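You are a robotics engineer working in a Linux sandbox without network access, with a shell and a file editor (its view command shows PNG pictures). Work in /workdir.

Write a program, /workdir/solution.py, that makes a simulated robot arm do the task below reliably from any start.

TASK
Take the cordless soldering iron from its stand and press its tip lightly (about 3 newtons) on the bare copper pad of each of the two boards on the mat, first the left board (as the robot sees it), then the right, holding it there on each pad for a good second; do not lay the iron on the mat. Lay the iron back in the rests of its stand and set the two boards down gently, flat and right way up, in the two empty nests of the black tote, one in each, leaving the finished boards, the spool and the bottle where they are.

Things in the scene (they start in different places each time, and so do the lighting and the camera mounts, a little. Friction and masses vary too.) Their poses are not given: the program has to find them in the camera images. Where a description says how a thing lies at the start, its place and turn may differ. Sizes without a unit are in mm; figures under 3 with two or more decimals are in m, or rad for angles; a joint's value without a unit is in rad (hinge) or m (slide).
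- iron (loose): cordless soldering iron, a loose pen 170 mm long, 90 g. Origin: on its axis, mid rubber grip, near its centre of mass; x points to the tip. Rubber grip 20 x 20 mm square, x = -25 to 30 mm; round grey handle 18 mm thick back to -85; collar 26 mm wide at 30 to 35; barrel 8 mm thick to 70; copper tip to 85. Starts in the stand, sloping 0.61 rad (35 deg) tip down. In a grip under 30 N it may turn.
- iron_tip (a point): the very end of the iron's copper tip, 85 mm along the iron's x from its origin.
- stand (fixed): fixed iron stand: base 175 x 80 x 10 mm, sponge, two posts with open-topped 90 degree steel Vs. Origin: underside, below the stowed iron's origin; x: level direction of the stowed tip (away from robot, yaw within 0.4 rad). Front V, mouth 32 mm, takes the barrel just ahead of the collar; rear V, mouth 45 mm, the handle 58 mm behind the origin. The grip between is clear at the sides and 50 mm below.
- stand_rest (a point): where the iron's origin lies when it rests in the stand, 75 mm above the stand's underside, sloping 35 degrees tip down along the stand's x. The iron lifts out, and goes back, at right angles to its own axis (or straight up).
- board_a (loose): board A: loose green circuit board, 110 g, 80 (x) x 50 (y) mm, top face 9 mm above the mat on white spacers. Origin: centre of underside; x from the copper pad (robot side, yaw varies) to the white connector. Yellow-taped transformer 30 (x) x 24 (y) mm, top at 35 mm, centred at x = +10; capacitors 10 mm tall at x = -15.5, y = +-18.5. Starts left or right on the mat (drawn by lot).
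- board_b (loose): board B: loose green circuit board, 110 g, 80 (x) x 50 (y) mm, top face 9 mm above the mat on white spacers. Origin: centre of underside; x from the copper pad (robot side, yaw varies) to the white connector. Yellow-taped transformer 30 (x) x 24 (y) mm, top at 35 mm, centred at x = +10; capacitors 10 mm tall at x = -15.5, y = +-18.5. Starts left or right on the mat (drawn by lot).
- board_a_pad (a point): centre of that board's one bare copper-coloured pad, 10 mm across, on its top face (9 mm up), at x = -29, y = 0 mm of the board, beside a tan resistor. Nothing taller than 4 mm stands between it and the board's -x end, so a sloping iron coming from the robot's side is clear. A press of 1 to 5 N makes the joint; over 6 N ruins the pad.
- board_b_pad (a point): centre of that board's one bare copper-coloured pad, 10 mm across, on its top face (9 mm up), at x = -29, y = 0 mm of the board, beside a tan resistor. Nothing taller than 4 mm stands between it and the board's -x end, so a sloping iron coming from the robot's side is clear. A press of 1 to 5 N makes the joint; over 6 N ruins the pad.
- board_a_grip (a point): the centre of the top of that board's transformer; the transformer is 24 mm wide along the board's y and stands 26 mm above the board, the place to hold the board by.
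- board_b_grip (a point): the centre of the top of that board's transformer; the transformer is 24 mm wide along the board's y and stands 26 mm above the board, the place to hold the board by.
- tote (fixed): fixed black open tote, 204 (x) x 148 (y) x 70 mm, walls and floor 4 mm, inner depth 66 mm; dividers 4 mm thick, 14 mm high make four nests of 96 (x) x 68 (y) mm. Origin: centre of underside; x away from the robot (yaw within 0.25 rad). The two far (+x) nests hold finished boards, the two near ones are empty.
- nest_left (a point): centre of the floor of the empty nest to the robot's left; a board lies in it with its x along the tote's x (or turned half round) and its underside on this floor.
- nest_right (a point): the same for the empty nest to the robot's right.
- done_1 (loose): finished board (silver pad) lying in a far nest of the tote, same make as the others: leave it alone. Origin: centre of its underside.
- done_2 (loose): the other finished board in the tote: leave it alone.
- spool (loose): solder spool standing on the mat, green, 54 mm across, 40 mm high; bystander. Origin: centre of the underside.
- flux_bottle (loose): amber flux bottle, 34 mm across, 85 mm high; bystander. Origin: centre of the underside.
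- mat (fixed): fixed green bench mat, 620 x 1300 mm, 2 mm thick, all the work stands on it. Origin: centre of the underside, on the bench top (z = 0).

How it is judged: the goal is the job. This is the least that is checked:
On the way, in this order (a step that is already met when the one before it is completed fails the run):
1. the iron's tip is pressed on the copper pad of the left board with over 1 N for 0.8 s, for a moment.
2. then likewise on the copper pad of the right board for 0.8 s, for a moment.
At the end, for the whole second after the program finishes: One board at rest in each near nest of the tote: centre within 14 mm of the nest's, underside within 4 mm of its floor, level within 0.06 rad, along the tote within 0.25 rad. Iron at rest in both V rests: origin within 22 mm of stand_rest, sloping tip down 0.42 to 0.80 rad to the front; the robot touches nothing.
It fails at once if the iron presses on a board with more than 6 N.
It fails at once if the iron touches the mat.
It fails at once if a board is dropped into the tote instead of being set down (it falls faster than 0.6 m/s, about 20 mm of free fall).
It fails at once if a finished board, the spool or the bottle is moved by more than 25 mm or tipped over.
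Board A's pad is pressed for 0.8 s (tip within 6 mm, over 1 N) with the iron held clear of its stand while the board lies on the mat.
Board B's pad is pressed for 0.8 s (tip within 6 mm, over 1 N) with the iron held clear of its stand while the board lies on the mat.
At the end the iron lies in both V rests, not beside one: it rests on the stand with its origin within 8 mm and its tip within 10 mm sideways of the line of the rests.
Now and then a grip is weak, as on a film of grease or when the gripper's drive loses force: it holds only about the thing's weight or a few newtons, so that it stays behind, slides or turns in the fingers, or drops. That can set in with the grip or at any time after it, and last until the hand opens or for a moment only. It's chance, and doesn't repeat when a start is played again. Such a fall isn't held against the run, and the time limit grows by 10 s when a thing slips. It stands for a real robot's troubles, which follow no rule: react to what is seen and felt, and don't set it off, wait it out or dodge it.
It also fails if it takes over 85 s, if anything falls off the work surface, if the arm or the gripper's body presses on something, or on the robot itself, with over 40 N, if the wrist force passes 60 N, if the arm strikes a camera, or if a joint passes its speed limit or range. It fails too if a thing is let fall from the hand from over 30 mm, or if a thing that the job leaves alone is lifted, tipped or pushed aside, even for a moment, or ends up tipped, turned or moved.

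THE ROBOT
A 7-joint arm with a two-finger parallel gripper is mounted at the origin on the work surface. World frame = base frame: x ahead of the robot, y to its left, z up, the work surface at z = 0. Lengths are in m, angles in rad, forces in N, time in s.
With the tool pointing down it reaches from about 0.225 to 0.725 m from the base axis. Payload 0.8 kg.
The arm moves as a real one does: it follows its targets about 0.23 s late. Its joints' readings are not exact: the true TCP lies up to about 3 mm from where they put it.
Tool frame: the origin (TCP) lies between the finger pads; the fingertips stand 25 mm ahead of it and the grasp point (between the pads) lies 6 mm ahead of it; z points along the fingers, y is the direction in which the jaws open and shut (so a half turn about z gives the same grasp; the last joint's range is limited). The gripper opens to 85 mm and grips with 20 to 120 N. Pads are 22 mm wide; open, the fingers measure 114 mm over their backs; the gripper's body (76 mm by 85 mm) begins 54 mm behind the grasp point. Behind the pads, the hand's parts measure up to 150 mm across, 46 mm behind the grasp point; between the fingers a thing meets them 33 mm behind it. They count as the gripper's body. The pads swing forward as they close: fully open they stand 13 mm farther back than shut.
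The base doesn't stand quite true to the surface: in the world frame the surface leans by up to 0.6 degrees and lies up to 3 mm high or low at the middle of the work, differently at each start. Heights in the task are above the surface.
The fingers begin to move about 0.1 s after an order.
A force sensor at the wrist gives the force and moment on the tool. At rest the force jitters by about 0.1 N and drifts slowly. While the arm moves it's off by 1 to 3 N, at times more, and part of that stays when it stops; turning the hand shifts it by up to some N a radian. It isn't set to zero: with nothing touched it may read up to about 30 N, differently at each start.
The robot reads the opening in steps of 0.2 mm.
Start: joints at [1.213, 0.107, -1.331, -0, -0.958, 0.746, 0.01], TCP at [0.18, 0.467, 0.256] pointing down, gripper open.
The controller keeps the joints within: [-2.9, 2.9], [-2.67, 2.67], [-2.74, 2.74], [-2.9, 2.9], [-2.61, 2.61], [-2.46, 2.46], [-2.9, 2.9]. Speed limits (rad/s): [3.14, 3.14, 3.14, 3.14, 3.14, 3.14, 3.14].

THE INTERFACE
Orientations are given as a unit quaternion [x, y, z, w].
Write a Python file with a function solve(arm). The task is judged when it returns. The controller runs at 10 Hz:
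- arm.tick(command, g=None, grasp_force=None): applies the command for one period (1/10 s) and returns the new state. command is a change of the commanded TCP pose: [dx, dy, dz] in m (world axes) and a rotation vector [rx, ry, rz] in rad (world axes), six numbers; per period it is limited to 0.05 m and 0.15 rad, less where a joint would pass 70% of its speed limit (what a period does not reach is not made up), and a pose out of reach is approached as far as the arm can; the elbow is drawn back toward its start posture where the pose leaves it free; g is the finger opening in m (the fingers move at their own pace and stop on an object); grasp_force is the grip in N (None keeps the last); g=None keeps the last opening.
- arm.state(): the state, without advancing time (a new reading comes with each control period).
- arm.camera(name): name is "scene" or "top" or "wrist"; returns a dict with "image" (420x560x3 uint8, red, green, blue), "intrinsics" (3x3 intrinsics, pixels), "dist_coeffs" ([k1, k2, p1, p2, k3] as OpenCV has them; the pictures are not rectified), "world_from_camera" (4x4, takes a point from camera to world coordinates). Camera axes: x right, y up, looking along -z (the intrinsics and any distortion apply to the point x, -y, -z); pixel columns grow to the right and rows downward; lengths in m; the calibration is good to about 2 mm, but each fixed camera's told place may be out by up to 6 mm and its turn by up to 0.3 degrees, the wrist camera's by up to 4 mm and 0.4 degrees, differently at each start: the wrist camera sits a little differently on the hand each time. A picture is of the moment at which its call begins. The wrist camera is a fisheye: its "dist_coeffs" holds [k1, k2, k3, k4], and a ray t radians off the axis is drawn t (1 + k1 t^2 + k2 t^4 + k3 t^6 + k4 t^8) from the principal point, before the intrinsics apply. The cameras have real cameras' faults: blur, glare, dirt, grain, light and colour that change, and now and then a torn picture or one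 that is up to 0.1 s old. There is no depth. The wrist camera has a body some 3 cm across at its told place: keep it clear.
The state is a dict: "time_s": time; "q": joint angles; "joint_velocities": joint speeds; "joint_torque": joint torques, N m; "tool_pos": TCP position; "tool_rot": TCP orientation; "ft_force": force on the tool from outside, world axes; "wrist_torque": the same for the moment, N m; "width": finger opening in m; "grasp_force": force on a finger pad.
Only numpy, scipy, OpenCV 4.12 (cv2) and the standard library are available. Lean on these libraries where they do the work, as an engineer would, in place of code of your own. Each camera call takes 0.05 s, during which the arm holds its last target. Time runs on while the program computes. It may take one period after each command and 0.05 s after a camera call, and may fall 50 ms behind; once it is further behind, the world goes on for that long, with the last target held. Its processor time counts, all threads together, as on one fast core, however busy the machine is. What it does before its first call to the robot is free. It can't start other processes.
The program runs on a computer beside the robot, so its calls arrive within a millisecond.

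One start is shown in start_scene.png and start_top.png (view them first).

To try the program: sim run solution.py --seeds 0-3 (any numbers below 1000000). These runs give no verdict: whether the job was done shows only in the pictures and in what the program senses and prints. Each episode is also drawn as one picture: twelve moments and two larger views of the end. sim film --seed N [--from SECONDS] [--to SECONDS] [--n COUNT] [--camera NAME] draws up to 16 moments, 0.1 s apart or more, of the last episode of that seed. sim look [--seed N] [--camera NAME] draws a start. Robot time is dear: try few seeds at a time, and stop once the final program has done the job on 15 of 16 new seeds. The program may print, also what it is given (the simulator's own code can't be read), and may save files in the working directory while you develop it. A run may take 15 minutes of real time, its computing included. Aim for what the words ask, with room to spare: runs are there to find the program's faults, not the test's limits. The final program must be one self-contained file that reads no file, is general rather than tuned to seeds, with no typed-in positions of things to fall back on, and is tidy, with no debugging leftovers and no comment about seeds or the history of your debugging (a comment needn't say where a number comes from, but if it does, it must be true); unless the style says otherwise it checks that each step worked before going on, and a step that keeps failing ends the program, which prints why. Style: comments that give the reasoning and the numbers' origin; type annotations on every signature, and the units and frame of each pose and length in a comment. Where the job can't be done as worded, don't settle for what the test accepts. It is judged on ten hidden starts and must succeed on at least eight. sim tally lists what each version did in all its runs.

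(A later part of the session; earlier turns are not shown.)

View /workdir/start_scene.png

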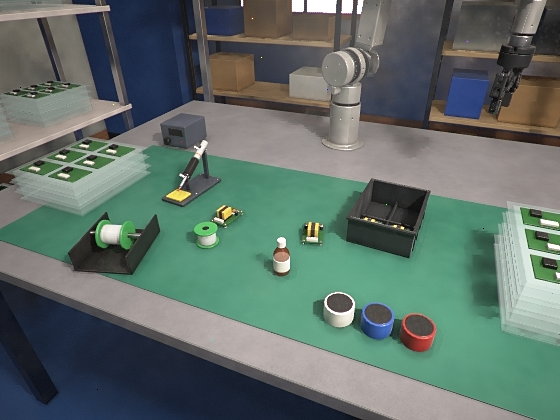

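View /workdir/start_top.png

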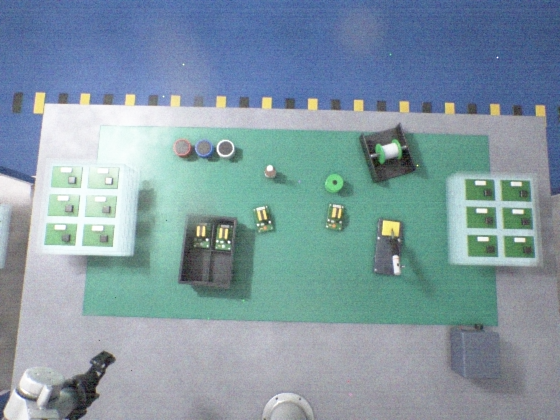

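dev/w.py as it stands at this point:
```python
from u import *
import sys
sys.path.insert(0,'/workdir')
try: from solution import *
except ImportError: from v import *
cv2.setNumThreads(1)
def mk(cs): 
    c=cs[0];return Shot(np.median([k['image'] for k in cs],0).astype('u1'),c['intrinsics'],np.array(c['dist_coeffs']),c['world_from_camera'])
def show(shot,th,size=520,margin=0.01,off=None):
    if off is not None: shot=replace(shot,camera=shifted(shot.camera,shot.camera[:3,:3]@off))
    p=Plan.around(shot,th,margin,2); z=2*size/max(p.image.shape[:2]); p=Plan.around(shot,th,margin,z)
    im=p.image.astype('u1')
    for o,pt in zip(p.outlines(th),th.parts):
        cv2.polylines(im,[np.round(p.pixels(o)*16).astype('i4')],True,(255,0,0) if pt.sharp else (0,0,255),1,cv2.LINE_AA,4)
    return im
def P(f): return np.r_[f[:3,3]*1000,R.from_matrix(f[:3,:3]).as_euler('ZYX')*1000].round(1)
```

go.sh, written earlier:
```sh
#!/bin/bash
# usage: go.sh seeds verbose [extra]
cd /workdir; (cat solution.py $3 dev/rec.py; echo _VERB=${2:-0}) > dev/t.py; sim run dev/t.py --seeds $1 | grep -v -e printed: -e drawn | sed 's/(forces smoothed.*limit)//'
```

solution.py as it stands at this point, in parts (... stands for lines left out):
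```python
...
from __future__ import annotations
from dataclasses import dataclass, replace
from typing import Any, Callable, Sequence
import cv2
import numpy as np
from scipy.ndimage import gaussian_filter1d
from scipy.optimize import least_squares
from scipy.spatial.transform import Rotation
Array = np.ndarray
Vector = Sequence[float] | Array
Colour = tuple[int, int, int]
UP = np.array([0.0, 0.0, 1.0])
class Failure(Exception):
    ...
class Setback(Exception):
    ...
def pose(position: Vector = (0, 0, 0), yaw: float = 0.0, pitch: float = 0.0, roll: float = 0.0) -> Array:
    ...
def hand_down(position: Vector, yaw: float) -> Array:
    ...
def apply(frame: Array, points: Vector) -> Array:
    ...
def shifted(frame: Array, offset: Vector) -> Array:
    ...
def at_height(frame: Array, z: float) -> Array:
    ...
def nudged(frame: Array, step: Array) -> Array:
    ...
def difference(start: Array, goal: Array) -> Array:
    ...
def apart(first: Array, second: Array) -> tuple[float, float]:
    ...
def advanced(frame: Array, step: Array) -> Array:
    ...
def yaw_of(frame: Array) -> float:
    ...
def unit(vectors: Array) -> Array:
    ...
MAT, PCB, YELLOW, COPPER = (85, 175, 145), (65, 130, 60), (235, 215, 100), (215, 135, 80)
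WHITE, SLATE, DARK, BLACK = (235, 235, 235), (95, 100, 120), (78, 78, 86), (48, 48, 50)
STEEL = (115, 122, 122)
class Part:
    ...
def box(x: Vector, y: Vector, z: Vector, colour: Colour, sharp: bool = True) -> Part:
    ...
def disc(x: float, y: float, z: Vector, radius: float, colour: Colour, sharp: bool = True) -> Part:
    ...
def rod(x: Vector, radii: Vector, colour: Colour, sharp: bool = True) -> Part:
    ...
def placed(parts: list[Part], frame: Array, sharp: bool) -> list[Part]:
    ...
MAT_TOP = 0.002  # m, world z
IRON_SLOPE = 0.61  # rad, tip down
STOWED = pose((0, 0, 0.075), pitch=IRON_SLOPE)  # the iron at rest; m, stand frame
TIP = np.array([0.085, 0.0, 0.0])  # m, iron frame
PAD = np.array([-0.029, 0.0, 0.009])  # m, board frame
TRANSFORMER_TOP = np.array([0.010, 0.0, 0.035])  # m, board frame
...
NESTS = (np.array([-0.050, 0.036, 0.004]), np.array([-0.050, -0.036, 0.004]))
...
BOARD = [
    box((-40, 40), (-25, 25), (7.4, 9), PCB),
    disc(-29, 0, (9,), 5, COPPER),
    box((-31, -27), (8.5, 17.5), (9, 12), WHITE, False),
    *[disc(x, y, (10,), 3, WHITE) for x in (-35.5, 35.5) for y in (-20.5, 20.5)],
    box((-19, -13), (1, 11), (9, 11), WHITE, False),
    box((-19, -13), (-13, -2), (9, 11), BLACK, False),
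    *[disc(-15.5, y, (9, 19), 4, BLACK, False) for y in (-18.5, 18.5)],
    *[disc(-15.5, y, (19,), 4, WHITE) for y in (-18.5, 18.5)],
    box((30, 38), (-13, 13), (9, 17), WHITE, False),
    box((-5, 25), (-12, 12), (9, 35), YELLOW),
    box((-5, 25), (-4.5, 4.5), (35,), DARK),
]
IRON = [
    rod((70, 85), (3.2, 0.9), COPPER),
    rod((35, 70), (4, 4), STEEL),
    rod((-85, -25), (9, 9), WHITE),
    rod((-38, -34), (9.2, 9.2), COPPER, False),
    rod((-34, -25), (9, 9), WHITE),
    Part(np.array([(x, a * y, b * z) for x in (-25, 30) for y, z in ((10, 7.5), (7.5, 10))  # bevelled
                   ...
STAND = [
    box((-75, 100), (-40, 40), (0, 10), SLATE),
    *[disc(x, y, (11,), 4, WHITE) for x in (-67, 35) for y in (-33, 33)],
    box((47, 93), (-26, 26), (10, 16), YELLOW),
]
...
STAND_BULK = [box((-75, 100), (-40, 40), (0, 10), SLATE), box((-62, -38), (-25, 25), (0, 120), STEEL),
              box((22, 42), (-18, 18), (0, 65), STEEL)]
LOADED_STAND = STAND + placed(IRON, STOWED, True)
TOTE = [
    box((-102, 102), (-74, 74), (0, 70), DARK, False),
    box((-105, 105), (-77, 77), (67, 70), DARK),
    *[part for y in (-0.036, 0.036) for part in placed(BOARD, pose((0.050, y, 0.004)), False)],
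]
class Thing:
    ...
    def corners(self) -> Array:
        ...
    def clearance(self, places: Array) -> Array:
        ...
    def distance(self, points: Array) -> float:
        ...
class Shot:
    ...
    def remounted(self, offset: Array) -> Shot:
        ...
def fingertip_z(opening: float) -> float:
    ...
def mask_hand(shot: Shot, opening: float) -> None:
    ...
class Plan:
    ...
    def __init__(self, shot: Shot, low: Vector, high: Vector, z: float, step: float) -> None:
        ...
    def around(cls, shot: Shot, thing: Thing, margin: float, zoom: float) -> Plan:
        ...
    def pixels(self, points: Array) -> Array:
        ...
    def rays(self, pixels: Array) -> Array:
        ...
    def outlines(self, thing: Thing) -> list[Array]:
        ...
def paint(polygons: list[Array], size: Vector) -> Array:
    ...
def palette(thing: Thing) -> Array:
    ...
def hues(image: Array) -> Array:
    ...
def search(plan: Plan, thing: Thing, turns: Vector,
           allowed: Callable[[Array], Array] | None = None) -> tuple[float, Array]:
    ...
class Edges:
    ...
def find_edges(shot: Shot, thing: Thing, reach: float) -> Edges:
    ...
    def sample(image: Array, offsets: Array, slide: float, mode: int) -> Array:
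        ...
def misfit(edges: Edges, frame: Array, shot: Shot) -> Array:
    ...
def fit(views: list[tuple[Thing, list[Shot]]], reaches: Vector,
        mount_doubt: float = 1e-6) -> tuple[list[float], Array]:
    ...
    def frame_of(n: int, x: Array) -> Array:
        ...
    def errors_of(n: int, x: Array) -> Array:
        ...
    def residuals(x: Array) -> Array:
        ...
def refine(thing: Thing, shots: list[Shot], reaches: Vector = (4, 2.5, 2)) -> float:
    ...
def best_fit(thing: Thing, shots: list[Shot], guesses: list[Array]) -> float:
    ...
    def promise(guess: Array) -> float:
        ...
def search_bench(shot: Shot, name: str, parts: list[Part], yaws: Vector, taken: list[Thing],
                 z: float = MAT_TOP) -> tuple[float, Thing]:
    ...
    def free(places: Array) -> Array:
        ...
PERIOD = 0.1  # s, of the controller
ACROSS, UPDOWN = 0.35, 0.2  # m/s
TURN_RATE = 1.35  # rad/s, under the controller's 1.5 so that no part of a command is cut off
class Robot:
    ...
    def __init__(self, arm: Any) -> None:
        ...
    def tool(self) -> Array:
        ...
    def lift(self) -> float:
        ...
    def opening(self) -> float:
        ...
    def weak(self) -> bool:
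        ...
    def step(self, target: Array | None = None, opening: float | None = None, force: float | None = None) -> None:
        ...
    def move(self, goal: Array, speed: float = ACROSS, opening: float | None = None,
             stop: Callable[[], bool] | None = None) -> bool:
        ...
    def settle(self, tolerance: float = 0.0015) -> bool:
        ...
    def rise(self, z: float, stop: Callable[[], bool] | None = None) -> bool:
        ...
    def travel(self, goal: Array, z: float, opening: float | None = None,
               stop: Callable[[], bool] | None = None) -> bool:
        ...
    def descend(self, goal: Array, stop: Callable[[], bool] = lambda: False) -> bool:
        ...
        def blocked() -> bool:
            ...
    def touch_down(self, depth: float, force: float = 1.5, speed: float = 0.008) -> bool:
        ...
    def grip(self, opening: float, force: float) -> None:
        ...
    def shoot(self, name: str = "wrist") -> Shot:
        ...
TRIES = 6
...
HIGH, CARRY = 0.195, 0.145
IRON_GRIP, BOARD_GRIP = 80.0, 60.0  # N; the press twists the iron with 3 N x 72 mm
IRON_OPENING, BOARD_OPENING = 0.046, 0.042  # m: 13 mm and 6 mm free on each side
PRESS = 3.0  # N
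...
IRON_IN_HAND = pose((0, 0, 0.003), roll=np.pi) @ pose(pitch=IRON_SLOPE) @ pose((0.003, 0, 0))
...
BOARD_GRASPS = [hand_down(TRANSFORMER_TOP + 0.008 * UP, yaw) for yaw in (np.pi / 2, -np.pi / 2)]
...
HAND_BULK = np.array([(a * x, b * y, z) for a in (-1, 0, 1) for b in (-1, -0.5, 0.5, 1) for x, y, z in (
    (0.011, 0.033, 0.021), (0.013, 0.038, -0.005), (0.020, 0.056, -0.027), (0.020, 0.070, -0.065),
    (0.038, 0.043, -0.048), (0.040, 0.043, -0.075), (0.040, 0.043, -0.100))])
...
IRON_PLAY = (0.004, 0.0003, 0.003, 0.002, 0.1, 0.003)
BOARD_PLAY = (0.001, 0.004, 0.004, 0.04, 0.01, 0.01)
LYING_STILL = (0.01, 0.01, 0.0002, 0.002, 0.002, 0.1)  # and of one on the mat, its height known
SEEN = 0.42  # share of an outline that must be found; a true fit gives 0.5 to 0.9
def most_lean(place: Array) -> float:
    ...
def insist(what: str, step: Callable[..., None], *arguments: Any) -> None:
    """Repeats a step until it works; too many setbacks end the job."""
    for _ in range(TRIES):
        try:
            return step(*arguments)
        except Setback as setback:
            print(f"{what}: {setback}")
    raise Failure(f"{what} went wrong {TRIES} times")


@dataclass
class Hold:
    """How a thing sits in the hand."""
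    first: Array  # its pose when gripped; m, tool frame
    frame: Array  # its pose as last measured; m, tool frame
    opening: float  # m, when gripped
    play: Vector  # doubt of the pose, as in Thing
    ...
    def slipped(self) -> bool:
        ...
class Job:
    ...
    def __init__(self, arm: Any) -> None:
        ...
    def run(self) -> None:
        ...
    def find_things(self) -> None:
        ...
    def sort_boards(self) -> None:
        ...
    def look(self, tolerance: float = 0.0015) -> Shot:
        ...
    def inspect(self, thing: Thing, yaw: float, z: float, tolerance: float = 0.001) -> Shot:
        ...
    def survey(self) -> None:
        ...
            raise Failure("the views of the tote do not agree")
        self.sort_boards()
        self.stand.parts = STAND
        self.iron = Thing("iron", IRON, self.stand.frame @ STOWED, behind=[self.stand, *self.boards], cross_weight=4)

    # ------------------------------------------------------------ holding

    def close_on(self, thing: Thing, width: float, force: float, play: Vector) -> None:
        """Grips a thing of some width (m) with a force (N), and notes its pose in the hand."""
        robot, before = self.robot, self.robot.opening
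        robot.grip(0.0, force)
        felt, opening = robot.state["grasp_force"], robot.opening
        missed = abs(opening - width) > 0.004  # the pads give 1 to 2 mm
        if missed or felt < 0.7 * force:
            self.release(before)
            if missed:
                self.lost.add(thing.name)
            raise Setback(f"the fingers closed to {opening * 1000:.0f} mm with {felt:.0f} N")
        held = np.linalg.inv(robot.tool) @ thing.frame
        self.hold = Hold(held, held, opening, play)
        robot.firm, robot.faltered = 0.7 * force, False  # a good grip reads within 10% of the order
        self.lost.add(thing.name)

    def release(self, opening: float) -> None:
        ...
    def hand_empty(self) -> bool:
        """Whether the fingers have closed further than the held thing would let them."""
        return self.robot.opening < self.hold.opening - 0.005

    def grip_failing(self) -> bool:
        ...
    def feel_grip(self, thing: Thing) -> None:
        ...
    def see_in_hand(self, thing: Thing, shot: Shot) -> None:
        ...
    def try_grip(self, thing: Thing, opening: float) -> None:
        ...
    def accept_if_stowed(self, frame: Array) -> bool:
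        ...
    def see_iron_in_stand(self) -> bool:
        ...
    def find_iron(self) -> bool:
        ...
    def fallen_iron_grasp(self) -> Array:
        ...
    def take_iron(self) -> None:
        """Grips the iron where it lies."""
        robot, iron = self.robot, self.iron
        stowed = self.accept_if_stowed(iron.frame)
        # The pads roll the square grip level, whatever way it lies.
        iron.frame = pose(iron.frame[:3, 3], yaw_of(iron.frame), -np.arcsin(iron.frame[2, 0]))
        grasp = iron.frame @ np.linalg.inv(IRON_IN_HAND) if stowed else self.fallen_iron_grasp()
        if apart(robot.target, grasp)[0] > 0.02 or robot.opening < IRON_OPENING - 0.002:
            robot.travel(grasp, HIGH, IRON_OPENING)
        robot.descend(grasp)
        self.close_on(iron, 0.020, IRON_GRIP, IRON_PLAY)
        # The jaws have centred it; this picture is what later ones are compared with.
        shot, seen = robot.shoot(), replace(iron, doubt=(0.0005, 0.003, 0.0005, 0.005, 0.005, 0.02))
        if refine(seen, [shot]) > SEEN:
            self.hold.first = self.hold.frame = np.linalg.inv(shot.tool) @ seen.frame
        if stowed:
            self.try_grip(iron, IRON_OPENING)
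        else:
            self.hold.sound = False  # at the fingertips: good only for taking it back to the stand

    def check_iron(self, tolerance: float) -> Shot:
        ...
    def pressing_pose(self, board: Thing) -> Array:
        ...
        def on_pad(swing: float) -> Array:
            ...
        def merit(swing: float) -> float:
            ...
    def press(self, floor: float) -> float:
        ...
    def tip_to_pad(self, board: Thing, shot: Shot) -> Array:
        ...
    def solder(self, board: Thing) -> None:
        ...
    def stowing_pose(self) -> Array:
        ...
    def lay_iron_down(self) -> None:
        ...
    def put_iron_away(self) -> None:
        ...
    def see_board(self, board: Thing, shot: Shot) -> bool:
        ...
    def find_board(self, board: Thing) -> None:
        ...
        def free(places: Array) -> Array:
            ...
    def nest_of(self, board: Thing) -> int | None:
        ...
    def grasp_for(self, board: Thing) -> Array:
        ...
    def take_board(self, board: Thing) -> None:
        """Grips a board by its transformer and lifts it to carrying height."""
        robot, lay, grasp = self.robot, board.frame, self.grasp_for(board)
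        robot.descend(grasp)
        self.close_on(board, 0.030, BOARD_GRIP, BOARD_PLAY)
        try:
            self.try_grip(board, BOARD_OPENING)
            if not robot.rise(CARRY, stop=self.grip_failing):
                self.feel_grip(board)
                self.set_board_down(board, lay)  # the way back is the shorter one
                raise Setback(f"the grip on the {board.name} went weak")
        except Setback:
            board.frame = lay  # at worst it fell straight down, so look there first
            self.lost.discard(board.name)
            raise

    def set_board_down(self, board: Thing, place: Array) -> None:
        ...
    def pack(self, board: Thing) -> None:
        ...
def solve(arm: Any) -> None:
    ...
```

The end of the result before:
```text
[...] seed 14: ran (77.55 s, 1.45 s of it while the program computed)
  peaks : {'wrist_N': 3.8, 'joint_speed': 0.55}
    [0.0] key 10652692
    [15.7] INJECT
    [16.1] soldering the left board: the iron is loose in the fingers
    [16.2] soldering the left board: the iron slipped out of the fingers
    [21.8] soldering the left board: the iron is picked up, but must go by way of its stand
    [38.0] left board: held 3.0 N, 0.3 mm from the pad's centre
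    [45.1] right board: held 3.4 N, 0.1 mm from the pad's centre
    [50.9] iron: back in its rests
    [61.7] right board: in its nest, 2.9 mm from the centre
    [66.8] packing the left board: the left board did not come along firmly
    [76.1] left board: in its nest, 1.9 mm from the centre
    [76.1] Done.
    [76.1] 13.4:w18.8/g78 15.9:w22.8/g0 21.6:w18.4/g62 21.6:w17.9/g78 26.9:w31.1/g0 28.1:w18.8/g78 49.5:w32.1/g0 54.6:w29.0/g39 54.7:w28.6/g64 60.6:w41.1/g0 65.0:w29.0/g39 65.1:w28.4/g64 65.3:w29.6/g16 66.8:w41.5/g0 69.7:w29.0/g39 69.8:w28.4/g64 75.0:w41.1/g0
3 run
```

```bash
cd /workdir; cat > dev/ed.py <<'E'
s=open('/workdir/solution.py').read()
def rep(a,b):
    global s
    assert s.count(a)==1,(a,s.count(a)); s=s.replace(a,b); open('/workdir/solution.py','w').write(s)
E
PYTHONPATH=dev python3 - <<'E'
from ed import rep
rep('''width: float, force: float, play: Vector) -> None:
        """Grips a thing of some width (m) with a force (N), and notes its pose in the hand."""''','''widths: Vector, force: float, play: Vector) -> None:
        """Grips a thing, of a least and most width (m), with a force (N); play is as in Hold."""''')
rep("missed = abs(opening - width) > 0.004  # the pads give 1 to 2 mm","missed = not widths[0] - 0.004 < opening < widths[1] + 0.001  # the pads give 1 to 3 mm")
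rep("Hold(held, held, opening, play)","Hold(held, held, widths[0], play)")
rep("    opening: float  # m, when gripped\n","    width: float  # its least width between the pads, m\n")
rep("self.robot.opening < self.hold.opening - 0.005","self.robot.opening < self.hold.width - 0.007")
rep("self.close_on(iron, 0.020, IRON_GRIP, IRON_PLAY)","self.close_on(iron, (0.020, 0.028), IRON_GRIP, IRON_PLAY)  # over flats, or over edges if it has rolled")
rep("self.close_on(board, 0.030,","self.close_on(board, (0.030, 0.031),")
rep("        # The pads roll the square grip level, whatever way it lies.\n","        # Its roll is of no account: the tip lies on the axis.\n")
E
dev/go.sh 17-26
```

```text
seed 17: ran (56.78 s, 0.83 s of it while the program computed)
  peaks : {'wrist_N': 3.7, 'joint_speed': 0.49}
    [0.0] key 21789428
    [23.1] left board: held 2.9 N, 0.3 mm from the pad's centre
    [30.6] right board: held 3.0 N, 0.1 mm from the pad's centre
    [36.1] iron: back in its rests
    [46.2] right board: in its nest, 1.6 mm from the centre
    [55.3] left board: in its nest, 1.8 mm from the centre
    [55.3] Done.
    [55.3] 13.1:w18.8/g79 34.7:w32.1/g0 39.6:w29.0/g37 39.7:w28.4/g63 45.2:w41.1/g0 49.5:w29.0/g35 49.6:w28.2/g63 54.3:w41.1/g0
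seed 18: ran (57.67 s, 0.72 s of it while the program computed)
  peaks : {'wrist_N': 3.87, 'joint_speed': 0.51}
    [0.0] key 9223959
    [23.3] left board: held 3.3 N, 0.5 mm from the pad's centre
    [30.3] right board: held 3.2 N, 0.1 mm from the pad's centre
    [36.1] iron: back in its rests
    [46.7] right board: in its nest, 2.8 mm from the centre
    [56.2] left board: in its nest, 1.8 mm from the centre
    [56.2] Done.
    [56.2] 12.9:w18.8/g79 34.7:w32.1/g0 40.0:w29.0/g38 40.1:w28.4/g64 45.6:w41.1/g0 49.9:w29.0/g38 50.0:w28.4/g63 55.1:w41.1/g0
seed 19: ran (58.9 s, 0.75 s of it while the program computed)
  peaks : {'wrist_N': 4.43, 'joint_speed': 0.44}
    [0.0] key 6878661
    [23.6] left board: held 3.3 N, 0.0 mm from the pad's centre
    [31.3] right board: held 3.2 N, 0.1 mm from the pad's centre
    [36.8] iron: back in its rests
    [47.5] right board: in its nest, 2.4 mm from the centre
    [57.5] left board: in its nest, 1.8 mm from the centre
    [57.5] Done.
    [57.5] 13.4:w18.8/g78 35.4:w32.1/g0 40.6:w29.0/g40 40.8:w28.6/g64 46.5:w41.1/g0 51.0:w29.0/g39 51.1:w28.6/g64 56.4:w41.1/g0
seed 20: ran (57.98 s, 0.72 s of it while the program computed)
  peaks : {'wrist_N': 5.8, 'joint_speed': 0.46}
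    [0.0] key 18414961
    [22.7] left board: held 2.8 N, 0.3 mm from the pad's centre
    [29.7] right board: held 2.7 N, 0.6 mm from the pad's centre
    [34.9] iron: back in its rests
    [46.3] right board: in its nest, 3.3 mm from the centre
    [56.5] left board: in its nest, 2.2 mm from the centre
    [56.5] Done.
    [56.5] 13.1:w18.8/g79 33.6:w32.1/g0 38.8:w29.0/g39 38.9:w28.4/g64 45.2:w41.1/g0 49.8:w29.0/g38 49.9:w28.4/g63 55.4:w41.1/g0
seed 21: ran (56.5 s, 0.75 s of it while the program computed)
  peaks : {'wrist_N': 3.55, 'joint_speed': 0.44}
    [0.0] key 10409106
    [22.6] left board: held 3.0 N, 0.0 mm from the pad's centre
    [29.6] right board: held 2.8 N, 0.6 mm from the pad's centre
    [34.9] iron: back in its rests
    [45.6] right board: in its nest, 2.2 mm from the centre
    [55.0] left board: in its nest, 1.7 mm from the centre
    [55.0] Done.
    [55.0] 13.1:w18.8/g79 33.5:w32.1/g0 39.0:w29.0/g38 39.1:w28.4/g64 44.5:w41.1/g0 48.9:w29.0/g39 49.0:w28.4/g64 54.0:w41.1/g0
seed 22: ran (56.59 s, 0.74 s of it while the program computed)
  peaks : {'wrist_N': 5.36, 'joint_speed': 0.44}
    [0.0] key 7223128
    [22.3] left board: held 2.8 N, 0.3 mm from the pad's centre
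    [29.1] right board: held 2.7 N, 0.3 mm from the pad's centre
    [34.5] iron: back in its rests
    [45.6] right board: in its nest, 2.5 mm from the centre
    [55.1] left board: in its nest, 2.1 mm from the centre
    [55.1] Done.
    [55.1] 13.1:w18.8/g79 33.1:w32.1/g0 38.6:w29.0/g40 38.7:w28.6/g64 44.5:w41.1/g0 48.7:w29.0/g40 48.8:w28.6/g64 54.0:w41.1/g0
seed 23: ran (58.18 s, 0.82 s of it while the program computed)
  peaks : {'wrist_N': 4.09, 'joint_speed': 0.45}
    [0.0] key 22588001
    [23.0] left board: held 3.2 N, 0.4 mm from the pad's centre
    [30.8] right board: held 3.2 N, 0.2 mm from the pad's centre
    [36.0] iron: back in its rests
    [47.1] right board: in its nest, 3.3 mm from the centre
    [56.7] left board: in its nest, 3.0 mm from the centre
    [56.7] Done.
    [56.7] 13.4:w18.8/g79 34.7:w32.1/g0 39.6:w29.0/g38 39.7:w28.4/g64 46.0:w41.1/g0 50.5:w29.0/g35 50.6:w28.2/g63 55.7:w41.1/g0
seed 24: ran (58.35 s, 0.7 s of it while the program computed)
  peaks : {'wrist_N': 3.94, 'joint_speed': 0.44}
    [0.0] key 3482397
    [23.3] left board: held 3.2 N, 0.3 mm from the pad's centre
    [31.2] right board: held 3.2 N, 0.4 mm from the pad's centre
    [36.5] iron: back in its rests
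    [47.2] right board: in its nest, 1.8 mm from the centre
    [56.9] left board: in its nest, 2.0 mm from the centre
    [56.9] Done.
    [56.9] 12.8:w18.8/g79 14.6:w19.8/g11 14.7:w18.0/g117 35.2:w31.3/g0 40.7:w29.0/g39 40.8:w28.6/g63 46.2:w41.1/g0 50.7:w29.0/g38 50.8:w28.4/g64 55.9:w41.1/g0
seed 25: ran (57.29 s, 0.74 s of it while the program computed)
  peaks : {'wrist_N': 6.36, 'joint_speed': 0.44}
    [0.0] key 1129499
    [22.6] left board: held 2.8 N, 0.1 mm from the pad's centre
    [30.3] right board: held 3.3 N, 0.3 mm from the pad's centre
    [35.9] iron: back in its rests
    [46.5] right board: in its nest, 2.3 mm from the centre
    [55.8] left board: in its nest, 1.8 mm from the centre
    [55.8] Done.
    [55.8] 12.7:w18.8/g78 34.5:w32.1/g0 39.7:w29.0/g40 39.8:w28.6/g64 45.4:w41.1/g0 49.6:w29.0/g39 49.7:w28.6/g64 54.7:w41.1/g0
seed 26: ran (57.38 s, 0.82 s of it while the program computed)
  peaks : {'wrist_N': 5.97, 'joint_speed': 0.5}
    [0.0] key 9412045
    [22.8] left board: held 3.0 N, 0.5 mm from the pad's centre
    [29.8] right board: held 2.7 N, 0.2 mm from the pad's centre
    [35.1] iron: back in its rests
    [46.3] right board: in its nest, 2.7 mm from the centre
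    [55.9] left board: in its nest, 1.6 mm from the centre
    [55.9] Done.
    [55.9] 12.8:w18.8/g78 33.7:w32.1/g0 39.1:w29.0/g39 39.2:w28.4/g63 45.2:w41.1/g0 49.5:w29.0/g38 49.6:w28.4/g63 54.8:w41.1/g0
10 run
```

```bash
cd /workdir; cat > dev/stat.py <<'E'
from w import *
import glob,os
for f in sorted(glob.glob('dev/log/*.pkl'),key=os.path.getmtime)[-int(sys.argv[1]):]:
    L=pickle.load(open(f,'rb'))
    F=np.array([s['ft_force'] for T,s in L['ticks']]);t=np.array([s['time_s'] for T,s in L['ticks']]);z=np.array([s['tool_pos'][2] for T,s in L['ticks']]);cz=np.array([T[2,3] for T,s in L['ticks']]);w=np.array([s['width'] for T,s in L['ticks']]);g=np.array([s['grasp_force'] for T,s in L['ticks']])
    cr=np.r_[False,abs(np.diff(cz)+.0006)<1e-8]&(w<.028);o=os.path.basename(f)[:-4].ljust(9)
    for a in np.nonzero(cr[1:]&~cr[:-1])[0]:
        b=a+1
        while cr[b]:b+=1
        c=b+1
        while cz[c]-cz[c-1]<.0005:c+=1
        z0=np.median(F[max(a,b-8):max(a+1,b-3)],0);D=F[b:c+6]-z0
        o+=' | gap %.1f max %.1f |F| %.1f t>1 %.1f after %.1f'%((z[a]-z[b-1])*1e3,D[:,2].max(),np.linalg.norm(D,axis=1).max(),(D[:,2]>1).sum()/10,np.median(F[c+6:c+16,2])-z0[2])
    o+=' | release'
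    for r in np.nonzero((g[1:]<1)&(g[:-1]>15))[0]: o+=' %.1f(%.1fs)'%(F[r-4:r+1,2].max()-np.median(F[r-12:r-5,2]),(abs(np.diff(cz[r-20:r])+.00077)<.0001).sum()/10)
    best={}
    for n,p,fr,ids,q,m in L['fits']: k=(n.split()[-1],tuple(ids));best[k]=max(q,best.get(k,0))
    o+=' | '+' '.join('%s %.2f'%(n,min(v for k,v in best.items() if k[0]==n)) for n in ('tote','board','stand','iron'))
    print(o)
E
python3 dev/stat.py 10; cp $(ls -t pics/film_*_23.png|head -1) dev/m1.png
```

View /workdir/dev/m1.png

```text
18414961  | gap 8.6 max 3.0 |F| 3.0 t>1 2.0 after -0.1 | gap 7.9 max 3.3 |F| 3.4 t>1 1.9 after -0.6 | release 3.9(0.8s) 6.7(1.3s) 5.3(1.1s) | tote 0.74 board 0.57 stand 0.64 iron 0.57
21789428  | gap 9.4 max 3.3 |F| 3.3 t>1 2.2 after -0.0 | gap 7.4 max 3.2 |F| 3.3 t>1 2.6 after -0.3 | release 3.3(0.8s) 3.8(0.8s) 4.1(0.6s) | tote 0.53 board 0.55 stand 0.64 iron 0.65
9223959   | gap 8.1 max 3.4 |F| 3.5 t>1 2.8 after -0.2 | gap 8.3 max 3.5 |F| 3.5 t>1 1.8 after -0.2 | release 4.9(0.9s) 4.4(0.9s) 4.6(0.9s) | tote 0.57 board 0.58 stand 0.61 iron 0.63
6878661   | gap 8.1 max 3.4 |F| 3.4 t>1 2.9 after -0.2 | gap 8.1 max 3.3 |F| 3.3 t>1 2.8 after -0.2 | release 4.8(0.8s) 4.0(0.6s) 5.5(0.7s) | tote 0.45 board 0.52 stand 0.69 iron 0.65
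10409106  | gap 6.3 max 3.4 |F| 3.4 t>1 2.7 after 0.2 | gap 6.8 max 2.9 |F| 3.0 t>1 2.4 after -0.4 | release 4.1(0.8s) 4.3(0.8s) 4.3(0.8s) | tote 0.69 board 0.63 stand 0.60 iron 0.60
7223128   | gap 6.8 max 3.1 |F| 3.2 t>1 2.0 after 0.2 | gap 7.4 max 3.1 |F| 3.1 t>1 1.9 after -0.4 | release 3.4(0.8s) 4.3(0.8s) 6.2(0.9s) | tote 0.58 board 0.54 stand 0.55 iron 0.59
3482397   | gap 12.1 max 3.6 |F| 3.6 t>1 2.6 after -0.2 | gap 11.6 max 3.4 |F| 3.5 t>1 2.5 after -0.4 | release 4.9(0.0s) 2.5(0.5s) 2.7(0.5s) | tote 0.37 board 0.61 stand 0.65 iron 0.69
22588001  | gap 10.3 max 3.5 |F| 3.6 t>1 1.8 after 0.4 | gap 7.0 max 3.5 |F| 3.6 t>1 2.9 after -0.3 | release 4.2(0.8s) 5.1(1.4s) 3.8(0.9s) | tote 0.62 board 0.58 stand 0.70 iron 0.71
1129499   | gap 8.1 max 3.1 |F| 3.1 t>1 2.5 after -0.3 | gap 7.6 max 3.5 |F| 3.6 t>1 2.9 after -0.3 | release 4.8(0.8s) 6.9(0.9s) 7.4(0.8s) | tote 0.71 board 0.58 stand 0.62 iron 0.45
9412045   | gap 8.8 max 3.4 |F| 3.4 t>1 2.5 after -0.1 | gap 8.0 max 3.1 |F| 3.2 t>1 1.9 after -0.3 | release 3.2(0.7s) 7.0(1.1s) 5.8(0.9s) | tote 0.75 board 0.54 stand 0.72 iron 0.66
```

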